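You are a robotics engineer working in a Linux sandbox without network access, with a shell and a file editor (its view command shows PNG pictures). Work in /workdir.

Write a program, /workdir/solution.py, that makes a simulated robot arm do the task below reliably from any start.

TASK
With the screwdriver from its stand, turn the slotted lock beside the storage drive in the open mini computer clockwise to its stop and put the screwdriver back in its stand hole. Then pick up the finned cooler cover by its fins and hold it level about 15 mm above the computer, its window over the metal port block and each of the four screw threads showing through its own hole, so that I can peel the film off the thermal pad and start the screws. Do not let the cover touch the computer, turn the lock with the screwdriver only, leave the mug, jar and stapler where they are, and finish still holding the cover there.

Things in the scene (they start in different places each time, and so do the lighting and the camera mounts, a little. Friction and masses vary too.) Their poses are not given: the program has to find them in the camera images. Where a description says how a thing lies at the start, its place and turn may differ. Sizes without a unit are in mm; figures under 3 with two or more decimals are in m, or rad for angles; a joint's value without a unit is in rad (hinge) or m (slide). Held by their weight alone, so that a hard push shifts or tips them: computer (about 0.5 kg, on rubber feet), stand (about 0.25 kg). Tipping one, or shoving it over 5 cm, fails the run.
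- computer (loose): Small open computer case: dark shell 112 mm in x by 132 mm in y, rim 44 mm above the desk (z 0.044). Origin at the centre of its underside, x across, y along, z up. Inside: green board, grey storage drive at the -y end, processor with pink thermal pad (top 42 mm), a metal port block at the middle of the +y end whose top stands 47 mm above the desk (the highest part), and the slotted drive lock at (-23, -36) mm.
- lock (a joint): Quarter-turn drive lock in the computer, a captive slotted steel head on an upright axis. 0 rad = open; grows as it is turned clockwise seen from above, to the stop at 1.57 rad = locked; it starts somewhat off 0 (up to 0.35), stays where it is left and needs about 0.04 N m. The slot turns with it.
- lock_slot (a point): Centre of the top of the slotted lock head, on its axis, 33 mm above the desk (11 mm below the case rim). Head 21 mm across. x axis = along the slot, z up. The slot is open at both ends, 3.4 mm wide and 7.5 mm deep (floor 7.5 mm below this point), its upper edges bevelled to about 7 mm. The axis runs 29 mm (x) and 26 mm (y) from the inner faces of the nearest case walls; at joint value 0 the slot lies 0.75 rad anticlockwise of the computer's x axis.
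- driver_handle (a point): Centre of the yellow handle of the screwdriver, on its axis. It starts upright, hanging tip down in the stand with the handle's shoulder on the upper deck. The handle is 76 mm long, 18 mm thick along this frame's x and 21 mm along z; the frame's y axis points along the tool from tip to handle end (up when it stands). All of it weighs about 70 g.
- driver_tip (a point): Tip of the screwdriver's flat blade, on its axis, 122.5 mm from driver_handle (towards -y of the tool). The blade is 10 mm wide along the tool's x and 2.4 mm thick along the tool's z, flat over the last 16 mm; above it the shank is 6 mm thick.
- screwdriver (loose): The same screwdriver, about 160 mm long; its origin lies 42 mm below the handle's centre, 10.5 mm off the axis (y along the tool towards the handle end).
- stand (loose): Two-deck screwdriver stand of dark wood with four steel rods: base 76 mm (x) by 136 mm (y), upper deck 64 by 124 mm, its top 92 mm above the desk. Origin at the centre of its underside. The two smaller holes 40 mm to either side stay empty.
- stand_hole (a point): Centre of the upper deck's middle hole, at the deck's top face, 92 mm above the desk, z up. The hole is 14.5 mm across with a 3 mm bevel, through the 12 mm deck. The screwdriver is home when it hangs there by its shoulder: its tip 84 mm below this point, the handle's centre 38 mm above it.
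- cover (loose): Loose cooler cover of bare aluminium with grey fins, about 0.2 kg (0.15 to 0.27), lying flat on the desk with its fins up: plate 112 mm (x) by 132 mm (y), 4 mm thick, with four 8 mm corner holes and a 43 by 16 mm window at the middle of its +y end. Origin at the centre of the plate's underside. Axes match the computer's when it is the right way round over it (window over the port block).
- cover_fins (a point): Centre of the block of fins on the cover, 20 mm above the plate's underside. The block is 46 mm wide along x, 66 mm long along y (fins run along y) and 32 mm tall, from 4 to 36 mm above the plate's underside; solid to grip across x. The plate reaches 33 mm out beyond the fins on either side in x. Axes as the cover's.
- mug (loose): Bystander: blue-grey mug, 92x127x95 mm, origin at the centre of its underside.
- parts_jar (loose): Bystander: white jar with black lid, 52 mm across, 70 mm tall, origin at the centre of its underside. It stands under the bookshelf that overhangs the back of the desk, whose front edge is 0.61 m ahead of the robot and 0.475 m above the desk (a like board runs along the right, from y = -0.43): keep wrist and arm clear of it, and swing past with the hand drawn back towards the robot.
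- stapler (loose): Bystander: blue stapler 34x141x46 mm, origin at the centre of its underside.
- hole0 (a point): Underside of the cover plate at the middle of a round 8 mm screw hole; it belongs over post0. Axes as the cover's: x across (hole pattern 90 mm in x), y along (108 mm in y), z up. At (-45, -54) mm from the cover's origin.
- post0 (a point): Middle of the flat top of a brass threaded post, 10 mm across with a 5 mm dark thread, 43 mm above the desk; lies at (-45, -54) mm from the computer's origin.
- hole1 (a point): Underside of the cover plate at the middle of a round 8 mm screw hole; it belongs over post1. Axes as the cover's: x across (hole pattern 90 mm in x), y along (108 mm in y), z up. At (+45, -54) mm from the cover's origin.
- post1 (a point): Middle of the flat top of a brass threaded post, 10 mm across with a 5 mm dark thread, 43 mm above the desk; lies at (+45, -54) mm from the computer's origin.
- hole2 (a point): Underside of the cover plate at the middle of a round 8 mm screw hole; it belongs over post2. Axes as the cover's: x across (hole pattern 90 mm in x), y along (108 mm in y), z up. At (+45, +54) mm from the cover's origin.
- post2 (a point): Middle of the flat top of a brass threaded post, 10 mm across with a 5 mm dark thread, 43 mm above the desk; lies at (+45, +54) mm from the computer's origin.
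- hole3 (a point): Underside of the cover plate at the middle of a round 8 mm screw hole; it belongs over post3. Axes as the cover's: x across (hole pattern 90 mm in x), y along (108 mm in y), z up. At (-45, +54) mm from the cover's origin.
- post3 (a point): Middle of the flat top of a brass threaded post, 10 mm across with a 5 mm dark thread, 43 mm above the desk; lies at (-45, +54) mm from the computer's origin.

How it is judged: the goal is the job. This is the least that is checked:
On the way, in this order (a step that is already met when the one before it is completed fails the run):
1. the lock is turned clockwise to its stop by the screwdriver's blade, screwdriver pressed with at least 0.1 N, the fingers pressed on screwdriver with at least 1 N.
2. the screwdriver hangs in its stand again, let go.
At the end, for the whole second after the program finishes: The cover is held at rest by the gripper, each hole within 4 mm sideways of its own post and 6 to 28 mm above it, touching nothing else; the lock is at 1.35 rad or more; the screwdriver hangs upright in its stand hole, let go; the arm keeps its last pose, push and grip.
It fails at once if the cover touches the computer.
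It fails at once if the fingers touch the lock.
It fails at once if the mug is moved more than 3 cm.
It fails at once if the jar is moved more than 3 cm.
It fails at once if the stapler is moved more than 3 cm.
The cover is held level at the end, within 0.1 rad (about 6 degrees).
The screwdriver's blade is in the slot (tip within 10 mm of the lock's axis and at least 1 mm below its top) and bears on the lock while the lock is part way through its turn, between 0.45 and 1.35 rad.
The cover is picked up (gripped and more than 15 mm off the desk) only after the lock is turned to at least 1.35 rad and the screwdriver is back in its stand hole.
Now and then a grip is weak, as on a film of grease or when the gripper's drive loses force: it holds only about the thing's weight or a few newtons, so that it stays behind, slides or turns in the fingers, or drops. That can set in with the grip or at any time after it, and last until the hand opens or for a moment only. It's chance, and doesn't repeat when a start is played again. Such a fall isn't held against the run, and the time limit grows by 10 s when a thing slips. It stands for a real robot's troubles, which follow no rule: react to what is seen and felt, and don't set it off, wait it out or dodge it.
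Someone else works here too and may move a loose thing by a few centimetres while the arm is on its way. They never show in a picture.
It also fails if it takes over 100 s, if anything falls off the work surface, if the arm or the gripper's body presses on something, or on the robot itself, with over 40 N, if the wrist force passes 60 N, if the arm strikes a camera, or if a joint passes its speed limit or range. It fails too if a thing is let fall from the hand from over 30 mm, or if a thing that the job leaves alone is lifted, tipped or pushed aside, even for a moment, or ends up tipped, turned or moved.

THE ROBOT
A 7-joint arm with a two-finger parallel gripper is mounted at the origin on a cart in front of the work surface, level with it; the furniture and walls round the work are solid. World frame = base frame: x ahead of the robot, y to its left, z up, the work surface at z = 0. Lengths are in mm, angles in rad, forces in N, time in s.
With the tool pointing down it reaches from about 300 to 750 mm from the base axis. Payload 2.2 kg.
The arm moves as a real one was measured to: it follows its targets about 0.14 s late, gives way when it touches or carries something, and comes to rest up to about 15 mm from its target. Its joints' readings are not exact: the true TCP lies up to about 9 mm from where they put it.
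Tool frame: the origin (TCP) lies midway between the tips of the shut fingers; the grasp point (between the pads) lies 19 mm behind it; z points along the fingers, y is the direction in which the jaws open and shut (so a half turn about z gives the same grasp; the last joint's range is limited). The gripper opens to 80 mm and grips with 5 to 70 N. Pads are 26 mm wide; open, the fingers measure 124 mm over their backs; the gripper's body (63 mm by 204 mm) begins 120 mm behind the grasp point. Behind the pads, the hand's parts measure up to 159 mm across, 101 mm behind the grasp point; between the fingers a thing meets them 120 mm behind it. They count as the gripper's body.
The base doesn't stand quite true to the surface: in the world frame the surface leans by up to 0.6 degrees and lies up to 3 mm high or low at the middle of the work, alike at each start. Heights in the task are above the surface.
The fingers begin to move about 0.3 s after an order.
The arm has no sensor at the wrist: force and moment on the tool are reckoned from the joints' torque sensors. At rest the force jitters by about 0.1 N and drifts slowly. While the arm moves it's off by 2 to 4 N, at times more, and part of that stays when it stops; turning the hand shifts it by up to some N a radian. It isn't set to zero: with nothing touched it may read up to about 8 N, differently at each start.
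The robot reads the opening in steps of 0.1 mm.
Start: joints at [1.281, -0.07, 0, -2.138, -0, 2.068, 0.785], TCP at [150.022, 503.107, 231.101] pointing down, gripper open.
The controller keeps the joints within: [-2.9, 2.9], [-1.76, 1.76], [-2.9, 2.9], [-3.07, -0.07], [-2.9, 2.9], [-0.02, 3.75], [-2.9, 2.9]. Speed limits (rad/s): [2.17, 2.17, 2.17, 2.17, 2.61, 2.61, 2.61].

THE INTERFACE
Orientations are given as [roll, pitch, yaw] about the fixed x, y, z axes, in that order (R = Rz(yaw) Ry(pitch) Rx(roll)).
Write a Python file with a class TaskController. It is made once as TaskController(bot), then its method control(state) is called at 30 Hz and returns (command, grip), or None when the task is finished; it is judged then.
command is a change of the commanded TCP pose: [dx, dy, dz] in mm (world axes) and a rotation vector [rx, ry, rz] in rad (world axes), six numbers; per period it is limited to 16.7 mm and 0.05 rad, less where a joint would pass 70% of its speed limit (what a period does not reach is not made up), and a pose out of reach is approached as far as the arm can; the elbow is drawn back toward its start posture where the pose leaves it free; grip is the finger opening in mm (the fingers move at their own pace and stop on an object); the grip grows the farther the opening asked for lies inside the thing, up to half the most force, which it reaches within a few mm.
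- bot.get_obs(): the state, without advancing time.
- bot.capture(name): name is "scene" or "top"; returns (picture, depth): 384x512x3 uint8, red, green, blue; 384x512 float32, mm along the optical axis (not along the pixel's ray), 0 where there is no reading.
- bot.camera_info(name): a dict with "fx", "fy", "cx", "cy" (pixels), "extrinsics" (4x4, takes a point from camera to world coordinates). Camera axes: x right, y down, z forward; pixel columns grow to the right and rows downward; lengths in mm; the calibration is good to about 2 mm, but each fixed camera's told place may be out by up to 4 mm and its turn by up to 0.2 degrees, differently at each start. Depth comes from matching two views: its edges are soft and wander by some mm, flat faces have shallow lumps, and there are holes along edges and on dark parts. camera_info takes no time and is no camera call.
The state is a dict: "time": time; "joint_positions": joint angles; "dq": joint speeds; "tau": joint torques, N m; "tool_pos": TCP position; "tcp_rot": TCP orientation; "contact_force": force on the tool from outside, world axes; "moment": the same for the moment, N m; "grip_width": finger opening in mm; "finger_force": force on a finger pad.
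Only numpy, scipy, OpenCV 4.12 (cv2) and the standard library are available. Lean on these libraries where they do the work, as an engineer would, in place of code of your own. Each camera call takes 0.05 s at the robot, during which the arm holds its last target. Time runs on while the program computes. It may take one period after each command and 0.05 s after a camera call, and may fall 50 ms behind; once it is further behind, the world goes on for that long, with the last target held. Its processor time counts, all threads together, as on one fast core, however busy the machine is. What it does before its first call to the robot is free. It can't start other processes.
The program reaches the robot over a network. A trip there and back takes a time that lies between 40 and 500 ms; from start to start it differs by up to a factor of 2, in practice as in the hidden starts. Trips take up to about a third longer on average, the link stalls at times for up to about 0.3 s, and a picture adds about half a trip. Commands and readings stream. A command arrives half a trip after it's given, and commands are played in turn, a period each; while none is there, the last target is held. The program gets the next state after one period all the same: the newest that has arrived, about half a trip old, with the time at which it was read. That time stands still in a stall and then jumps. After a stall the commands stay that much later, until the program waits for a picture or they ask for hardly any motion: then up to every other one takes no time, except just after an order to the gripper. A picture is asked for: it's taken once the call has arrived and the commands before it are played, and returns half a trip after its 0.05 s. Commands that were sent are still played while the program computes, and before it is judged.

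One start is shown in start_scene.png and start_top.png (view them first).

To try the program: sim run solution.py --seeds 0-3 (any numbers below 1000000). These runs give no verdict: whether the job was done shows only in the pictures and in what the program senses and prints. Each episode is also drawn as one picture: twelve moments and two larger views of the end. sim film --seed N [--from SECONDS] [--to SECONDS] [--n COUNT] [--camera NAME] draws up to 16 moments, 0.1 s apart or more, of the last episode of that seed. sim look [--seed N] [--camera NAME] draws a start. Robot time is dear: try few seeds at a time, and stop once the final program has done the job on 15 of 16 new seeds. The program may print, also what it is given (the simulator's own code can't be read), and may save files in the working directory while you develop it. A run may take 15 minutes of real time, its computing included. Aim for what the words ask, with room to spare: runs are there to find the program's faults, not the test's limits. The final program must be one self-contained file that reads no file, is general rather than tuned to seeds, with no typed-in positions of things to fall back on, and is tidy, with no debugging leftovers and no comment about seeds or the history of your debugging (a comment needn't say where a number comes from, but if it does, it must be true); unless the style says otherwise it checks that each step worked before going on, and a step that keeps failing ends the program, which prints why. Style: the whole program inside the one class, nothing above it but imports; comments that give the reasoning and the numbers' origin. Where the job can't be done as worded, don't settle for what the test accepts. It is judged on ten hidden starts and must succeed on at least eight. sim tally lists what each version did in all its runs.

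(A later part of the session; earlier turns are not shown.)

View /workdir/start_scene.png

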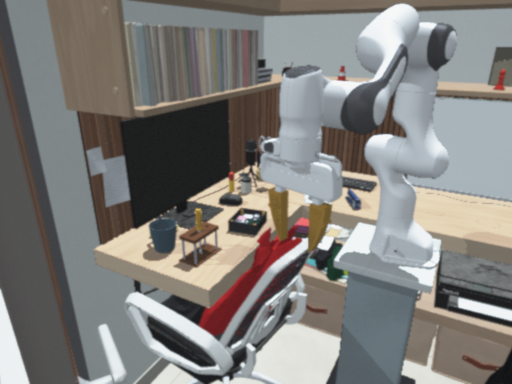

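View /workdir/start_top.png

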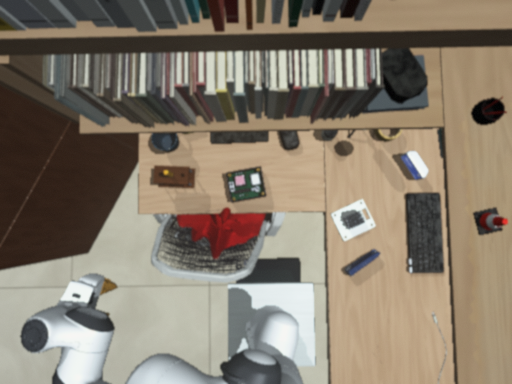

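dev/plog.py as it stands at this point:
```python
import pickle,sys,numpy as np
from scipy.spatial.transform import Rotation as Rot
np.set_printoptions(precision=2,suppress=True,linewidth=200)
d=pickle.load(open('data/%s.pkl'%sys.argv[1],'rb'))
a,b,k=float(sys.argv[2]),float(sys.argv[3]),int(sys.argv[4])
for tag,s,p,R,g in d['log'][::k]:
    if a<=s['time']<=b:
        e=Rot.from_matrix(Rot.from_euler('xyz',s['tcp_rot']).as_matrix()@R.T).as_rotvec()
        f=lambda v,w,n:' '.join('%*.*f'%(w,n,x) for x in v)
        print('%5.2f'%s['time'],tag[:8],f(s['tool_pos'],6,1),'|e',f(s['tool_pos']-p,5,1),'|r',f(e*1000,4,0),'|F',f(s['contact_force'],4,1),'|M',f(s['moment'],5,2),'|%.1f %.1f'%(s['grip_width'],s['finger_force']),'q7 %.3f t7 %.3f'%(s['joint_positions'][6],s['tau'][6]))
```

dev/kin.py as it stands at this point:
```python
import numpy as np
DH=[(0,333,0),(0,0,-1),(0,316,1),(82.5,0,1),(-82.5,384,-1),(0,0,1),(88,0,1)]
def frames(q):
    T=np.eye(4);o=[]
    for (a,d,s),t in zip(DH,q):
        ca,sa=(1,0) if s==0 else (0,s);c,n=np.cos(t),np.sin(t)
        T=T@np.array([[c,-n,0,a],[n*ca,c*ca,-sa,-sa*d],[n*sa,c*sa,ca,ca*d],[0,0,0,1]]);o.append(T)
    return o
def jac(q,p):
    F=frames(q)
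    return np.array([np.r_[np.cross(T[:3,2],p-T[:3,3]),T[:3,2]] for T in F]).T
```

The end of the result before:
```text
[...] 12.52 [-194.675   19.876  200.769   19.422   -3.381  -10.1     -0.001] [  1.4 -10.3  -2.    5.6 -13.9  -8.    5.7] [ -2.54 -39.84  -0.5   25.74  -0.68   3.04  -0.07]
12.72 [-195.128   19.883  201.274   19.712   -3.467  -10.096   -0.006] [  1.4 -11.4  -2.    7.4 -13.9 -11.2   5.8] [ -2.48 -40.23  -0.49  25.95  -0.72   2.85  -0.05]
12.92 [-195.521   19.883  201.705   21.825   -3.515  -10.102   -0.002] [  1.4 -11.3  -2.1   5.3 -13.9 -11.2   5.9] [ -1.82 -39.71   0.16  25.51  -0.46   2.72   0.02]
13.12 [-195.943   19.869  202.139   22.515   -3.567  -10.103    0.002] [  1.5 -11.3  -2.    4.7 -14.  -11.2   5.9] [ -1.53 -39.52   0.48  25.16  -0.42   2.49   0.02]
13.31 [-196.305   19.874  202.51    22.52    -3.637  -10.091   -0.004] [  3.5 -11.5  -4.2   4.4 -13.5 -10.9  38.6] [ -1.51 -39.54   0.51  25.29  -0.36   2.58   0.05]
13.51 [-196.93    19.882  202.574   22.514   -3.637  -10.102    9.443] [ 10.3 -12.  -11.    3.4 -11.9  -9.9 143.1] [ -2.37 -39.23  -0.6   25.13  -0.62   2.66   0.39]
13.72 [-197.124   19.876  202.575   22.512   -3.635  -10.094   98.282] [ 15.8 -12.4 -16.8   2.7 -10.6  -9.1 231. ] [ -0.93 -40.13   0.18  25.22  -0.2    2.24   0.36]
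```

```bash
cd /workdir; cat dev/base.py dev/kin.py - > dev/e2.py <<'E'
class TaskController(Base):
    name='e2'
    def dith(self,p,R,T,A,pat,ki=0):
        for i in range(int(T*30)):
            s=self.s
            if ki:
                e=np.r_[p-s['tool_pos'],Rot.from_matrix(R@Rot.from_euler('xyz',s['tcp_rot']).as_matrix().T).as_rotvec()]
                if i>10: self.I+=ki/30*e
            d=jac(s['joint_positions'],s['tool_pos'])@(A*np.array([.5,1,.5,1.2,1,-1.2,1.2]))*pat[i%len(pat)]+self.I
            self.ref=p
            yield p+d[:3],Rot.from_rotvec(d[3:]).as_matrix()@R
    def control(self,s):
        r=super().control(s)
        if hasattr(self,'ref'): t=self.log[-1]; self.log[-1]=(t[0],t[1],self.ref,down(np.pi/2),t[4])
        return r
    def run(self):
        self.I=np.zeros(6)
        R=down(np.pi/2);p=np.array([490,40,200.])
        yield from self.move(p,R,v=400); yield from self.wait(1)
        for A,pat in ((.006,[1,-1]),(.012,[1,-1]),(.012,[1,1,-1,-1])):
            self.tag='%d_%d'%(A*1000,len(pat))
            for d in ([4,4,4],[0,0,0]):
                yield from self.dith(p+d,R,1.5,A,pat)
        self.tag='int'
        for d in ([4,4,4],[0,0,0]):
            yield from self.dith(p+d,R,2.5,.012,[1,-1],1.5)
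E
sim run dev/e2.py --seeds 0;python3 dev/plog.py e2 2.5 100 5
```

```text
seed 0: ran (18.53 s)
  peaks (forces smoothed over 0.04 s; joint_speed as a share of its limit): {'wrist_N': 1.18, 'joint_speed': 0.38}
seed 0 drawn, picture: /workdir/pics/film_14_0.png
1 run
 2.62   483.7   39.8  198.1 |e  -6.3  -0.2  -1.9 |r   -9    2   -5 |F -0.7  1.6 -2.5 |M  0.21 -0.02 -0.06 |80.0 0.0 q7 -0.610 t7 -0.467
 2.77   483.8   40.1  198.8 |e  -6.2   0.1  -1.2 |r   -9    1   -5 |F -1.4  1.3 -3.1 |M  0.16  0.07 -0.04 |80.0 0.0 q7 -0.614 t7 -0.442
 2.96   483.8   39.6  199.3 |e  -6.2  -0.4  -0.7 |r   -9    0   -5 |F -0.8  1.1 -2.5 |M  0.16 -0.00 -0.03 |80.0 0.0 q7 -0.619 t7 -0.400
 3.12 6_2  483.8   39.4  199.3 |e -10.2  -4.6  -4.7 |r   -9    1   -5 |F -0.1  1.3 -3.3 |M  0.16 -0.16 -0.07 |80.0 0.0 q7 -0.623 t7 -0.419
 3.27 6_2  483.7   39.6  199.2 |e -10.3  -4.4  -4.8 |r   -9    1   -5 |F -1.1  0.5 -2.7 |M  0.04  0.07 -0.05 |80.0 0.0 q7 -0.626 t7 -0.347
 3.46 6_2  487.5   43.1  202.0 |e  -6.5  -0.9  -2.0 |r   -8   -5   -4 |F -3.2  2.4 -1.3 |M  0.34  0.46 -0.05 |80.0 0.0 q7 -0.628 t7 -0.422
 3.62 6_2  488.9   43.9  202.5 |e  -5.1  -0.1  -1.5 |r   -9   -6   -4 |F -3.2  1.0 -3.3 |M  0.09  0.37 -0.03 |80.0 0.0 q7 -0.630 t7 -0.328
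 3.78 6_2  489.0   43.5  202.1 |e  -5.0  -0.5  -1.9 |r  -10   -5   -5 |F -2.4  2.4 -3.1 |M  0.38  0.26 -0.08 |80.0 0.0 q7 -0.633 t7 -0.489
 3.95 6_2  489.1   43.2  202.1 |e  -4.9  -0.8  -1.9 |r  -10   -5   -5 |F -3.2  1.0 -2.3 |M  0.13  0.41 -0.03 |80.0 0.0 q7 -0.636 t7 -0.303
 4.12 6_2  489.2   43.2  202.3 |e  -4.8  -0.8  -1.7 |r  -10   -5   -5 |F -2.4  3.1 -2.1 |M  0.50  0.29 -0.10 |80.0 0.0 q7 -0.638 t7 -0.570
 4.29 6_2  489.2   43.2  202.3 |e  -4.8  -0.8  -1.7 |r  -10   -5   -5 |F -1.5  2.1 -2.6 |M  0.34  0.12 -0.08 |80.0 0.0 q7 -0.640 t7 -0.430
 4.46 6_2  489.3   43.2  202.3 |e  -4.7  -0.8  -1.7 |r  -11   -5   -5 |F -1.8  1.7 -3.4 |M  0.21  0.13 -0.05 |80.0 0.0 q7 -0.643 t7 -0.374
 4.62 6_2  489.3   43.2  202.3 |e  -0.7   3.2   2.3 |r  -11   -5   -5 |F -2.3  0.7 -2.2 |M  0.09  0.23 -0.04 |80.0 0.0 q7 -0.645 t7 -0.308
 4.78 6_2  489.3   43.4  202.2 |e  -0.7   3.4   2.2 |r  -10   -5   -6 |F -2.7  1.6 -2.3 |M  0.24  0.34 -0.03 |80.0 0.0 q7 -0.646 t7 -0.399
 4.94 6_2  489.2   40.8  201.2 |e  -0.8   0.8   1.2 |r  -12   -3   -6 |F -2.7  2.9 -3.6 |M  0.43  0.31 -0.11 |80.0 0.0 q7 -0.651 t7 -0.570
 5.12 6_2  489.2   38.7  200.7 |e  -0.8  -1.3   0.7 |r  -13   -2   -7 |F -2.2  1.4 -2.3 |M  0.23  0.23 -0.05 |80.0 0.0 q7 -0.656 t7 -0.448
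 5.29 6_2  489.2   38.9  200.8 |e  -0.8  -1.1   0.8 |r  -13   -2   -5 |F -2.4  1.0 -1.4 |M  0.14  0.32 -0.01 |80.0 0.0 q7 -0.658 t7 -0.388
 5.45 6_2  489.2   39.2  200.9 |e  -0.8  -0.8   0.9 |r  -13   -2   -5 |F -2.3  0.2 -1.7 |M -0.02  0.26 -0.01 |80.0 0.0 q7 -0.659 t7 -0.220
 5.62 6_2  489.2   39.2  200.9 |e  -0.8  -0.8   0.9 |r  -13   -2   -5 |F -2.8  1.6 -2.3 |M  0.19  0.35 -0.03 |80.0 0.0 q7 -0.660 t7 -0.510
 5.78 6_2  489.2   39.1  200.9 |e  -0.8  -0.9   0.9 |r  -13   -2   -5 |F -1.6  0.5 -2.1 |M  0.04  0.14 -0.03 |80.0 0.0 q7 -0.662 t7 -0.278
 5.96 6_2  489.2   39.1  200.9 |e  -0.8  -0.9   0.9 |r  -13   -2   -5 |F -1.3  0.9 -2.5 |M  0.11  0.08 -0.00 |80.0 0.0 q7 -0.663 t7 -0.361
 6.12 12_2  489.1   39.2  200.9 |e  -4.9  -4.8  -3.1 |r  -13   -2   -5 |F -1.2  1.6 -3.2 |M  0.23  0.02 -0.09 |80.0 0.0 q7 -0.664 t7 -0.312
 6.28 12_2  489.1   39.9  200.8 |e  -4.9  -4.1  -3.2 |r  -12   -2   -6 |F -1.0  0.6 -3.7 |M  0.07 -0.04 -0.09 |80.0 0.0 q7 -0.665 t7 -0.123
 6.44 12_2  489.3   43.1  201.2 |e  -4.7  -0.9  -2.8 |r  -10   -2   -2 |F -0.8  2.5 -2.0 |M  0.38  0.04 -0.06 |80.0 0.0 q7 -0.666 t7 -0.376
 6.61 12_2  489.5   43.8  201.4 |e  -4.5  -0.2  -2.6 |r  -10   -3   -1 |F -1.8  0.7 -2.0 |M  0.08  0.18 -0.04 |80.0 0.0 q7 -0.667 t7 -0.141
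 6.78 12_2  489.7   43.6  201.5 |e  -4.3  -0.4  -2.5 |r   -9   -3   -2 |F -3.0  2.9 -2.4 |M  0.37  0.36 -0.08 |80.0 0.0 q7 -0.668 t7 -0.522
 6.96 12_2  489.8   43.5  201.6 |e  -4.2  -0.5  -2.4 |r   -9   -3   -3 |F -3.5  2.4 -2.3 |M  0.40  0.50 -0.08 |80.0 0.0 q7 -0.669 t7 -0.218
 7.12 12_2  489.9   43.6  201.7 |e  -4.1  -0.4  -2.3 |r   -9   -3   -2 |F -3.8  3.2 -2.3 |M  0.55  0.53 -0.08 |80.0 0.0 q7 -0.670 t7 -0.386
 7.28 12_2  490.0   43.7  201.8 |e  -4.0  -0.3  -2.2 |r   -8   -3   -2 |F -1.5  1.4 -2.6 |M  0.18  0.09 -0.10 |80.0 0.0 q7 -0.671 t7 -0.131
 7.45 12_2  490.1   43.7  201.8 |e  -3.9  -0.3  -2.2 |r   -8   -3   -2 |F -1.6  1.6 -3.6 |M  0.15  0.09 -0.04 |80.0 0.0 q7 -0.671 t7 -0.553
 7.62 12_2  490.1   43.8  201.8 |e   0.1   3.8   1.8 |r   -8   -3   -2 |F -0.1  1.3 -2.7 |M  0.16 -0.15 -0.11 |80.0 0.0 q7 -0.672 t7 -0.125
 7.78 12_2  489.9   44.2  201.8 |e  -0.1   4.2   1.8 |r   -7   -2   -3 |F -0.4  3.8 -3.2 |M  0.60 -0.12 -0.17 |80.0 0.0 q7 -0.673 t7 -0.258
 7.94 12_2  489.7   42.3  201.0 |e  -0.3   2.3   1.0 |r   -7   -1   -5 |F -0.8  2.1 -3.3 |M  0.22 -0.03 -0.09 |80.0 0.0 q7 -0.675 t7 -0.578
 8.12 12_2  489.6   40.0  200.6 |e  -0.4   0.0   0.6 |r   -7    0   -6 |F -0.1  2.9 -1.6 |M  0.50 -0.09 -0.16 |80.0 0.0 q7 -0.679 t7 -0.359
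 8.28 12_2  489.4   40.1  200.4 |e  -0.6   0.1   0.4 |r   -7    1   -4 |F -1.9  3.2 -1.2 |M  0.48  0.27 -0.10 |80.0 0.0 q7 -0.680 t7 -0.590
 8.46 12_2  489.3   40.4  200.2 |e  -0.7   0.4   0.2 |r   -7    1   -3 |F -1.4  1.3 -1.0 |M  0.25  0.17 -0.05 |80.0 0.0 q7 -0.681 t7 -0.135
 8.62 12_2  489.3   40.4  200.1 |e  -0.7   0.4   0.1 |r   -7    1   -3 |F -1.7  1.9 -2.1 |M  0.31  0.14 -0.04 |80.0 0.0 q7 -0.682 t7 -0.322
 8.77 12_2  489.3   40.3  200.0 |e  -0.7   0.3   0.0 |r   -7    1   -3 |F -1.6  1.2 -1.9 |M  0.11  0.16 -0.04 |80.0 0.0 q7 -0.683 t7 -0.274
 8.94 12_2  489.3   40.3  200.0 |e  -0.7   0.3  -0.0 |r   -7    1   -2 |F -2.1  1.8 -1.9 |M  0.19  0.23 -0.03 |80.0 0.0 q7 -0.684 t7 -0.414
 9.12 12_4  489.2   40.3  199.9 |e  -4.8  -3.7  -4.1 |r   -7    1   -2 |F -2.6 -0.8 -1.8 |M -0.17  0.32  0.01 |80.0 0.0 q7 -0.684 t7 0.054
 9.28 12_4  489.2   40.7  199.9 |e  -4.8  -3.3  -4.1 |r   -7    1   -2 |F -2.4  0.1 -0.6 |M  0.02  0.35 -0.03 |80.0 0.0 q7 -0.685 t7 0.078
 9.45 12_4  489.6   44.6  200.4 |e  -4.4   0.6  -3.6 |r   -5    0    2 |F -1.8  1.2 -2.9 |M  0.16  0.14 -0.05 |80.0 0.0 q7 -0.685 t7 0.164
 9.62 12_4  490.0   45.4  200.8 |e  -4.0   1.4  -3.2 |r   -4   -0    3 |F -0.5  1.5 -2.5 |M  0.12 -0.07 -0.01 |80.0 0.0 q7 -0.685 t7 -0.254
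 9.78 12_4  490.3   45.2  201.0 |e  -3.7   1.2  -3.0 |r   -4   -1    2 |F -2.2  0.4 -2.6 |M -0.00  0.22  0.05 |80.0 0.0 q7 -0.685 t7 -0.356
 9.94 12_4  490.5   44.7  201.2 |e  -3.5   0.7  -2.8 |r   -4   -1    1 |F -1.4 -0.0 -0.9 |M -0.06  0.17  0.04 |80.0 0.0 q7 -0.686 t7 -0.281
10.12 12_4  490.6   44.5  201.2 |e  -3.4   0.5  -2.8 |r   -3   -1    1 |F -1.8  1.0 -1.4 |M  0.16  0.22 -0.08 |80.0 0.0 q7 -0.686 t7 0.082
10.29 12_4  490.5   45.0  201.3 |e  -3.5   1.0  -2.7 |r   -3   -0    1 |F -0.7  1.2 -2.4 |M  0.08 -0.03 -0.00 |80.0 0.0 q7 -0.686 t7 -0.228
10.46 12_4  490.6   45.0  201.3 |e  -3.4   1.0  -2.7 |r   -3   -0    1 |F -1.2  2.4 -2.4 |M  0.34  0.06 -0.06 |80.0 0.0 q7 -0.686 t7 -0.430
10.61 12_4  490.8   44.8  201.3 |e   0.8   4.8   1.3 |r   -3   -0    1 |F -0.8  1.7 -1.5 |M  0.23  0.01 -0.05 |80.0 0.0 q7 -0.687 t7 -0.405
10.78 12_4  490.7   43.8  201.2 |e   0.7   3.8   1.2 |r   -3    0   -0 |F -2.4  1.6 -0.4 |M  0.24  0.35 -0.06 |80.0 0.0 q7 -0.687 t7 0.045
10.94 12_4  490.3   42.7  200.3 |e   0.3   2.7   0.3 |r   -3    2   -1 |F -2.1  2.2 -2.8 |M  0.33  0.22 -0.08 |80.0 0.0 q7 -0.689 t7 -0.191
11.12 12_4  490.4   41.4  199.8 |e   0.4   1.4  -0.2 |r   -3    1   -2 |F -2.4  2.0 -3.1 |M  0.25  0.24 -0.03 |80.0 0.0 q7 -0.691 t7 -0.490
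11.28 12_4  490.5   41.1  199.6 |e   0.5   1.1  -0.4 |r   -3    1   -1 |F -3.5  1.3 -3.9 |M  0.13  0.35  0.02 |80.0 0.0 q7 -0.693 t7 -0.242
11.45 12_4  490.5   41.0  199.5 |e   0.5   1.0  -0.5 |r   -3    1   -1 |F -2.6  0.9 -3.5 |M  0.11  0.22 -0.05 |80.0 0.0 q7 -0.693 t7 0.110
11.59 12_4  490.4   41.0  199.4 |e   0.4   1.0  -0.6 |r   -3    1   -0 |F -2.3  1.9 -2.9 |M  0.26  0.22 -0.09 |80.0 0.0 q7 -0.694 t7 0.089
11.78 12_4  490.4   41.4  199.3 |e   0.4   1.4  -0.7 |r   -3    1    1 |F -2.2  2.3 -2.3 |M  0.29  0.24 -0.02 |80.0 0.0 q7 -0.694 t7 -0.405
11.96 12_4  490.5   41.0  199.3 |e   0.5   1.0  -0.7 |r   -3    1    0 |F -0.0  1.2 -3.1 |M  0.18 -0.15 -0.10 |80.0 0.0 q7 -0.695 t7 -0.140
12.12 int  490.4   41.0  199.2 |e  -3.6  -3.0  -4.8 |r   -3    1    0 |F -0.7  0.5 -2.9 |M  0.04 -0.04 -0.05 |80.0 0.0 q7 -0.695 t7 0.144
12.27 int  490.4   41.2  199.2 |e  -3.6  -2.8  -4.8 |r   -3    1    1 |F -2.7  1.1 -3.5 |M  0.17  0.27 -0.08 |80.0 0.0 q7 -0.695 t7 0.213
12.46 int  490.6   43.7  199.6 |e  -3.4  -0.3  -4.4 |r   -3    1    6 |F -2.2  1.4 -2.7 |M  0.17  0.24 -0.05 |80.0 0.0 q7 -0.695 t7 0.160
12.61 int  490.7   44.1  199.7 |e  -3.3   0.1  -4.3 |r   -3    0    6 |F -0.7  1.7 -2.2 |M  0.26  0.03 -0.10 |80.0 0.0 q7 -0.695 t7 0.086
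12.79 int  491.1   44.2  200.2 |e  -2.9   0.2  -3.8 |r   -3   -1    6 |F -0.1  2.3 -2.8 |M  0.34 -0.12 -0.14 |80.0 0.0 q7 -0.695 t7 0.065
12.95 int  492.0   44.3  201.3 |e  -2.0   0.3  -2.7 |r   -3   -2    6 |F -1.1  0.9 -2.2 |M  0.10  0.12 -0.02 |80.0 0.0 q7 -0.695 t7 0.026
13.12 int  493.0   44.2  202.4 |e  -1.0   0.2  -1.6 |r   -2   -4    5 |F -1.5  1.2 -1.9 |M  0.14  0.18 -0.05 |80.0 0.0 q7 -0.695 t7 0.018
13.28 int  493.4   44.1  203.3 |e  -0.6   0.1  -0.7 |r   -2   -4    4 |F -2.2 -0.1 -2.9 |M -0.05  0.27  0.04 |80.0 0.0 q7 -0.695 t7 0.323
13.45 int  493.7   43.9  203.9 |e  -0.3  -0.1  -0.1 |r   -2   -3    4 |F -4.5  1.3 -1.9 |M  0.15  0.67 -0.02 |80.0 0.0 q7 -0.695 t7 0.112
13.62 int  493.7   43.7  204.3 |e  -0.3  -0.3   0.3 |r   -1   -2    3 |F -3.1  1.9 -2.6 |M  0.28  0.46 -0.03 |80.0 0.0 q7 -0.695 t7 0.128
13.78 int  493.7   43.6  204.5 |e  -0.3  -0.4   0.5 |r   -1   -2    2 |F -2.0  0.9 -2.7 |M  0.07  0.18 -0.04 |80.0 0.0 q7 -0.695 t7 0.093
13.94 int  493.7   43.6  204.6 |e  -0.3  -0.4   0.6 |r   -1   -1    1 |F -3.5  2.1 -2.3 |M  0.35  0.50 -0.07 |80.0 0.0 q7 -0.695 t7 0.179
14.12 int  493.6   43.8  204.7 |e  -0.4  -0.2   0.7 |r   -0   -0    1 |F -3.1  2.9 -1.9 |M  0.45  0.44 -0.08 |80.0 0.0 q7 -0.695 t7 -0.032
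14.28 int  493.6   43.8  204.8 |e  -0.4  -0.2   0.8 |r    0    0    0 |F -3.1  1.9 -1.7 |M  0.31  0.47 -0.07 |80.0 0.0 q7 -0.695 t7 0.212
14.45 int  493.7   43.7  204.8 |e  -0.3  -0.3   0.8 |r    0    1   -0 |F -2.9  1.6 -2.0 |M  0.24  0.40 -0.03 |80.0 0.0 q7 -0.695 t7 -0.041
14.62 int  493.7   43.8  204.9 |e   3.7   3.8   4.9 |r    1    1   -1 |F -2.8  0.5 -2.4 |M  0.05  0.38  0.01 |80.0 0.0 q7 -0.695 t7 0.299
14.79 int  493.5   44.2  204.6 |e   3.5   4.2   4.6 |r    2    2   -1 |F -2.1  2.0 -3.0 |M  0.23  0.22 -0.02 |80.0 0.0 q7 -0.695 t7 0.002
14.95 int  493.2   42.3  203.9 |e   3.2   2.3   3.9 |r    1    4   -5 |F -1.2  2.3 -2.5 |M  0.33  0.03 -0.07 |80.0 0.0 q7 -0.695 t7 -0.255
15.11 int  493.0   41.0  203.5 |e   3.0   1.0   3.5 |r    2    5   -7 |F -2.4  0.6 -1.2 |M  0.07  0.31 -0.05 |80.0 0.0 q7 -0.695 t7 0.179
15.28 int  492.8   40.9  203.1 |e   2.8   0.9   3.1 |r    2    5   -8 |F -2.2  1.2 -1.4 |M  0.15  0.24 -0.01 |80.0 0.0 q7 -0.695 t7 -0.250
15.46 int  492.5   40.9  202.4 |e   2.5   0.9   2.4 |r    1    6   -8 |F -2.2  1.2 -2.1 |M  0.12  0.21  0.00 |80.0 0.0 q7 -0.695 t7 -0.132
15.61 int  492.2   40.9  201.6 |e   2.2   0.9   1.6 |r    1    7   -7 |F -1.8  1.5 -2.0 |M  0.18  0.21 -0.02 |80.0 0.0 q7 -0.695 t7 -0.461
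15.77 int  491.8   40.9  200.5 |e   1.8   0.9   0.5 |r    1    6   -7 |F  0.7  1.6 -2.9 |M  0.22 -0.32 -0.10 |80.0 0.0 q7 -0.695 t7 -0.199
15.95 int  491.6   41.0  199.4 |e   1.6   1.0  -0.6 |r    1    6   -6 |F -2.1  3.6 -2.1 |M  0.55  0.18 -0.11 |80.0 0.0 q7 -0.696 t7 -0.446
16.10 int  491.6   41.1  198.7 |e   1.6   1.1  -1.3 |r    1    5   -6 |F -1.3  2.5 -2.3 |M  0.37  0.04 -0.12 |80.0 0.0 q7 -0.696 t7 -0.213
16.28 int  491.7   41.2  198.2 |e   1.7   1.2  -1.8 |r    1    4   -4 |F -2.5  3.0 -1.5 |M  0.44  0.28 -0.08 |80.0 0.0 q7 -0.697 t7 -0.408
16.40 int  491.7   41.2  198.1 |e   1.7   1.2  -1.9 |r    2    4   -4 |F -3.8  2.3 -1.7 |M  0.31  0.54 -0.02 |80.0 0.0 q7 -0.698 t7 -0.461
16.61 int  492.1   41.0  197.8 |e   2.1   1.0  -2.2 |r    2    2   -2 |F -1.9  2.6 -2.5 |M  0.34  0.16 -0.09 |80.0 0.0 q7 -0.700 t7 -0.336
16.79 int  492.1   41.0  197.7 |e   2.1   1.0  -2.3 |r    2    2   -1 |F -2.3  1.7 -4.0 |M  0.26  0.18 -0.10 |80.0 0.0 q7 -0.701 t7 -0.034
16.93 int  492.1   41.0  197.6 |e   2.1   1.0  -2.4 |r    2    1   -1 |F -1.6  0.9 -3.2 |M  0.05  0.12 -0.04 |80.0 0.0 q7 -0.702 t7 -0.111
```

```bash
cd /workdir; cat dev/base.py dev/kin.py - > dev/e3.py <<'E'
class TaskController(Base):
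    name='e3_%d'%(time.time()*1000%100000)
    def run(self):
        R=down(np.pi/2);p=np.array([470,250,200.])
        yield from self.move(p,R,v=400); yield from self.wait(3)
        self.tag='tri'
        J=jac(self.s['joint_positions'],self.s['tool_pos'])
        A=np.array([.02,.03,.02,.03,.035,.035,.04])
        for i in range(30*8):
            t=i/30
            x=np.arcsin(np.sin(2*np.pi*t/4*np.array([1,1,1,-1,-1,1,1])))*2/np.pi
            d=J@(A*x)
            yield p+d[:3],Rot.from_rotvec(d[3:]).as_matrix()@R
        yield from self.wait(.5)
E
sim run dev/e3.py --seeds 1-2; ls data/e3*
cat > dev/k2.py <<'E'
import pickle,numpy as np,sys,glob
sys.path.insert(0,'dev');from kin import *
from scipy.spatial.transform import Rotation as Rot
np.set_printoptions(precision=1,suppress=True,linewidth=220)
RZ=Rot.from_rotvec([0,0,-np.pi/4]).as_matrix()
def fk(q):
    T=frames(q)[-1];return T[:3,3]+312.3*T[:3,2],T[:3,:3]@RZ
q0=np.array([1.281, -0.07, 0, -2.138, -0, 2.068, 0.785])
def sim(log,k,mask):
    q=q0.copy();o=[]
    for tag,s,p,R,g in log:
        for it in range(3):
            x,Q=fk(q);J=jac(q,x);Ji=np.linalg.pinv(J)
            q=q+Ji@np.r_[p-x,Rot.from_matrix(R@Q.T).as_rotvec()]
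            if it==0:q=q+k*(np.eye(7)-Ji@J)@(mask*(q0-q))
        o.append(q)
    return np.array(o)
if __name__=='__main__':
  for f in ['data/e1.pkl','data/e2.pkl']+glob.glob('data/e3*'):
    log=pickle.load(open(f,'rb'))['log'];Q=np.array([l[1]['joint_positions'] for l in log])
    for mask in ([1]*7,[0,0,1,0,0,0,0],[0,1,1,1,1,1,0],[0,0,1,0,1,0,0]):
      print(f,mask,[round(1000*np.std((sim(log,k,np.array(mask))[:-8]-Q[8:])[:,2]),1) for k in (.01,.02,.03,.05)])
E
python3 dev/k2.py
```

```text
seed 1: ran (14.36 s)
  peaks (forces smoothed over 0.04 s; joint_speed as a share of its limit): {'wrist_N': 1.56, 'joint_speed': 0.41}
seed 2: ran (14.35 s)
  peaks (forces smoothed over 0.04 s; joint_speed as a share of its limit): {'wrist_N': 1.64, 'joint_speed': 0.41}
seed 1 drawn, picture: /workdir/pics/film_16_1.png
seed 2 drawn, picture: /workdir/pics/film_16_2.png
2 run
data/e3_1884.pkl
data/e3_2345.pkl
data/e1.pkl [1, 1, 1, 1, 1, 1, 1] [np.float64(112.5), np.float64(117.0), np.float64(118.7), np.float64(119.9)]
data/e1.pkl [0, 0, 1, 0, 0, 0, 0] [np.float64(34.2), np.float64(16.5), np.float64(20.9), np.float64(39.6)]
data/e1.pkl [0, 1, 1, 1, 1, 1, 0] [np.float64(29.6), np.float64(14.6), np.float64(27.0), np.float64(49.2)]
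data/e1.pkl [0, 0, 1, 0, 1, 0, 0] [np.float64(30.8), np.float64(13.3), np.float64(23.9), np.float64(46.1)]
data/e2.pkl [1, 1, 1, 1, 1, 1, 1] [np.float64(215.3), np.float64(213.2), np.float64(213.6), np.float64(214.9)]
data/e2.pkl [0, 0, 1, 0, 0, 0, 0] [np.float64(74.8), np.float64(24.0), np.float64(16.3), np.float64(62.7)]
data/e2.pkl [0, 1, 1, 1, 1, 1, 0] [np.float64(69.0), np.float64(15.6), np.float64(24.1), np.float64(70.3)]
data/e2.pkl [0, 0, 1, 0, 1, 0, 0] [np.float64(70.6), np.float64(17.7), np.float64(21.8), np.float64(68.3)]
data/e3_2345.pkl [1, 1, 1, 1, 1, 1, 1] [np.float64(122.7), np.float64(122.5), np.float64(123.6), np.float64(125.4)]
data/e3_2345.pkl [0, 0, 1, 0, 0, 0, 0] [np.float64(36.0), np.float64(6.1), np.float64(16.6), np.float64(43.6)]
data/e3_2345.pkl [0, 1, 1, 1, 1, 1, 0] [np.float64(36.0), np.float64(6.0), np.float64(17.0), np.float64(44.1)]
data/e3_2345.pkl [0, 0, 1, 0, 1, 0, 0] [np.float64(36.0), np.float64(6.0), np.float64(17.0), np.float64(44.1)]
data/e3_1884.pkl [1, 1, 1, 1, 1, 1, 1] [np.float64(118.2), np.float64(118.2), np.float64(119.5), np.float64(121.4)]
data/e3_1884.pkl [0, 0, 1, 0, 0, 0, 0] [np.float64(29.9), np.float64(6.2), np.float64(22.4), np.float64(48.4)]
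data/e3_1884.pkl [0, 1, 1, 1, 1, 1, 0] [np.float64(29.9), np.float64(6.2), np.float64(22.7), np.float64(48.8)]
data/e3_1884.pkl [0, 0, 1, 0, 1, 0, 0] [np.float64(29.9), np.float64(6.2), np.float64(22.7), np.float64(48.8)]
```

```bash
cd /workdir; cat > dev/k3.py <<'E'
from k2 import *
import cv2
rows=[]
for f in sorted(glob.glob('data/e3*'))+['data/e1.pkl']:
    log=pickle.load(open(f,'rb'))['log'];Q=np.array([l[1]['joint_positions'] for l in log]);t=np.array([l[1]['time'] for l in log])
    if 'e1' in f: log=log[:380];Q=Q[:380];t=t[:380]
    best=min([(np.std((sim(log,k,np.array([0,1,1,1,1,1,0]))[:-8]-Q[8:])[:,2]),k) for k in (.018,.02,.022,.024)]);print(best)
    Qt=sim(log,.02,np.array([0,1,1,1,1,1,0]))
    col=[]
    for j in range(7):
        im=np.full((240,620,3),255,'u1');a=100
        m=Qt[a:,j].mean()
        for y in range(-60,61,10): cv2.line(im,(0,120-2*y),(620,120-2*y),(220,220,220) if y else (100,100,100))
        for arr,c in ((Qt[a:,j]-m,(255,0,0)),(Q[a:,j]-m,(0,0,255)),(Qt[a-4:-4,j]-Q[a:,j],(0,150,0))):
            cv2.polylines(im,[np.c_[np.arange(len(arr))*2.1,120-2000*arr].astype('i4')],False,c)
        col.append(im)
    rows.append(np.vstack(col))
cv2.imwrite('pics/a.png',np.hstack(rows))
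E
PYTHONPATH=dev python3 dev/k3.py
```

View /workdir/pics/a.png

```text
Traceback (most recent call last):
  File "/workdir/dev/k3.py", line 2, in <module>
    import cv2
ModuleNotFoundError: No module named 'cv2'
```

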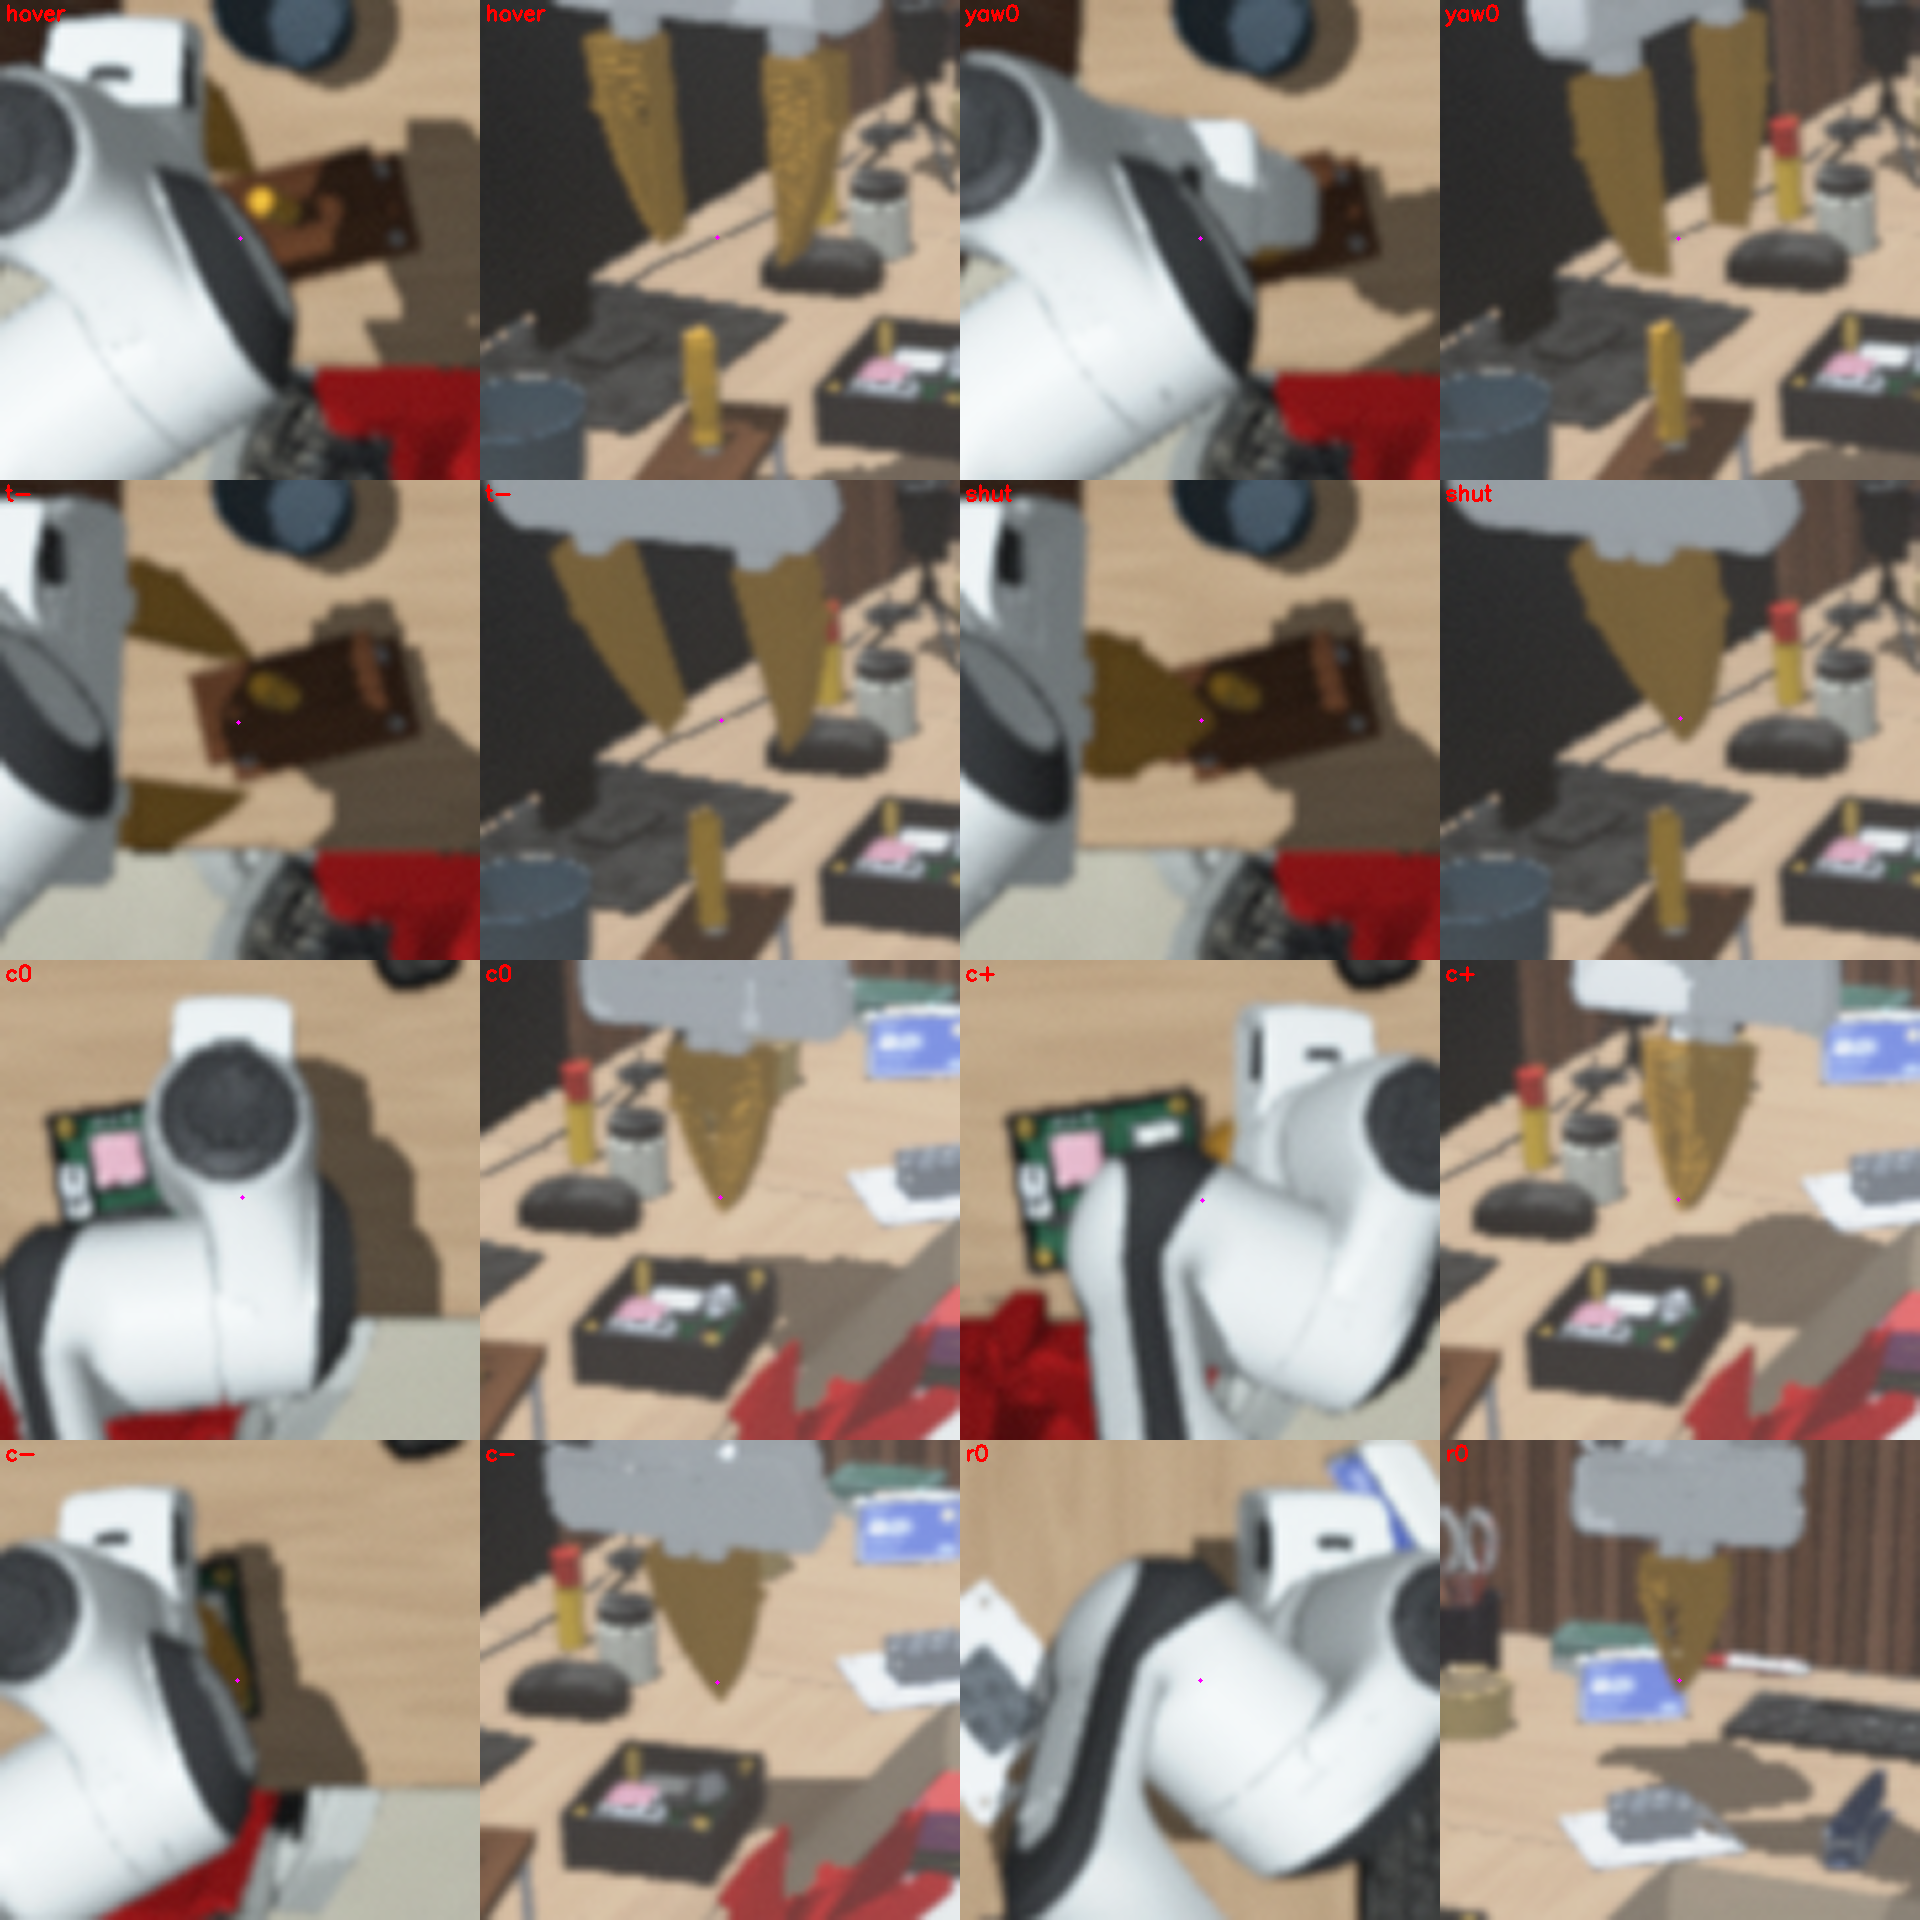

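```bash
cd /workdir; python3 dev/k3.py
```

View /workdir/pics/a.png

```text
(np.float64(0.006189271337396268), 0.02)
(np.float64(0.0038972669264990814), 0.022)
(np.float64(0.005512233414987853), 0.022)
```

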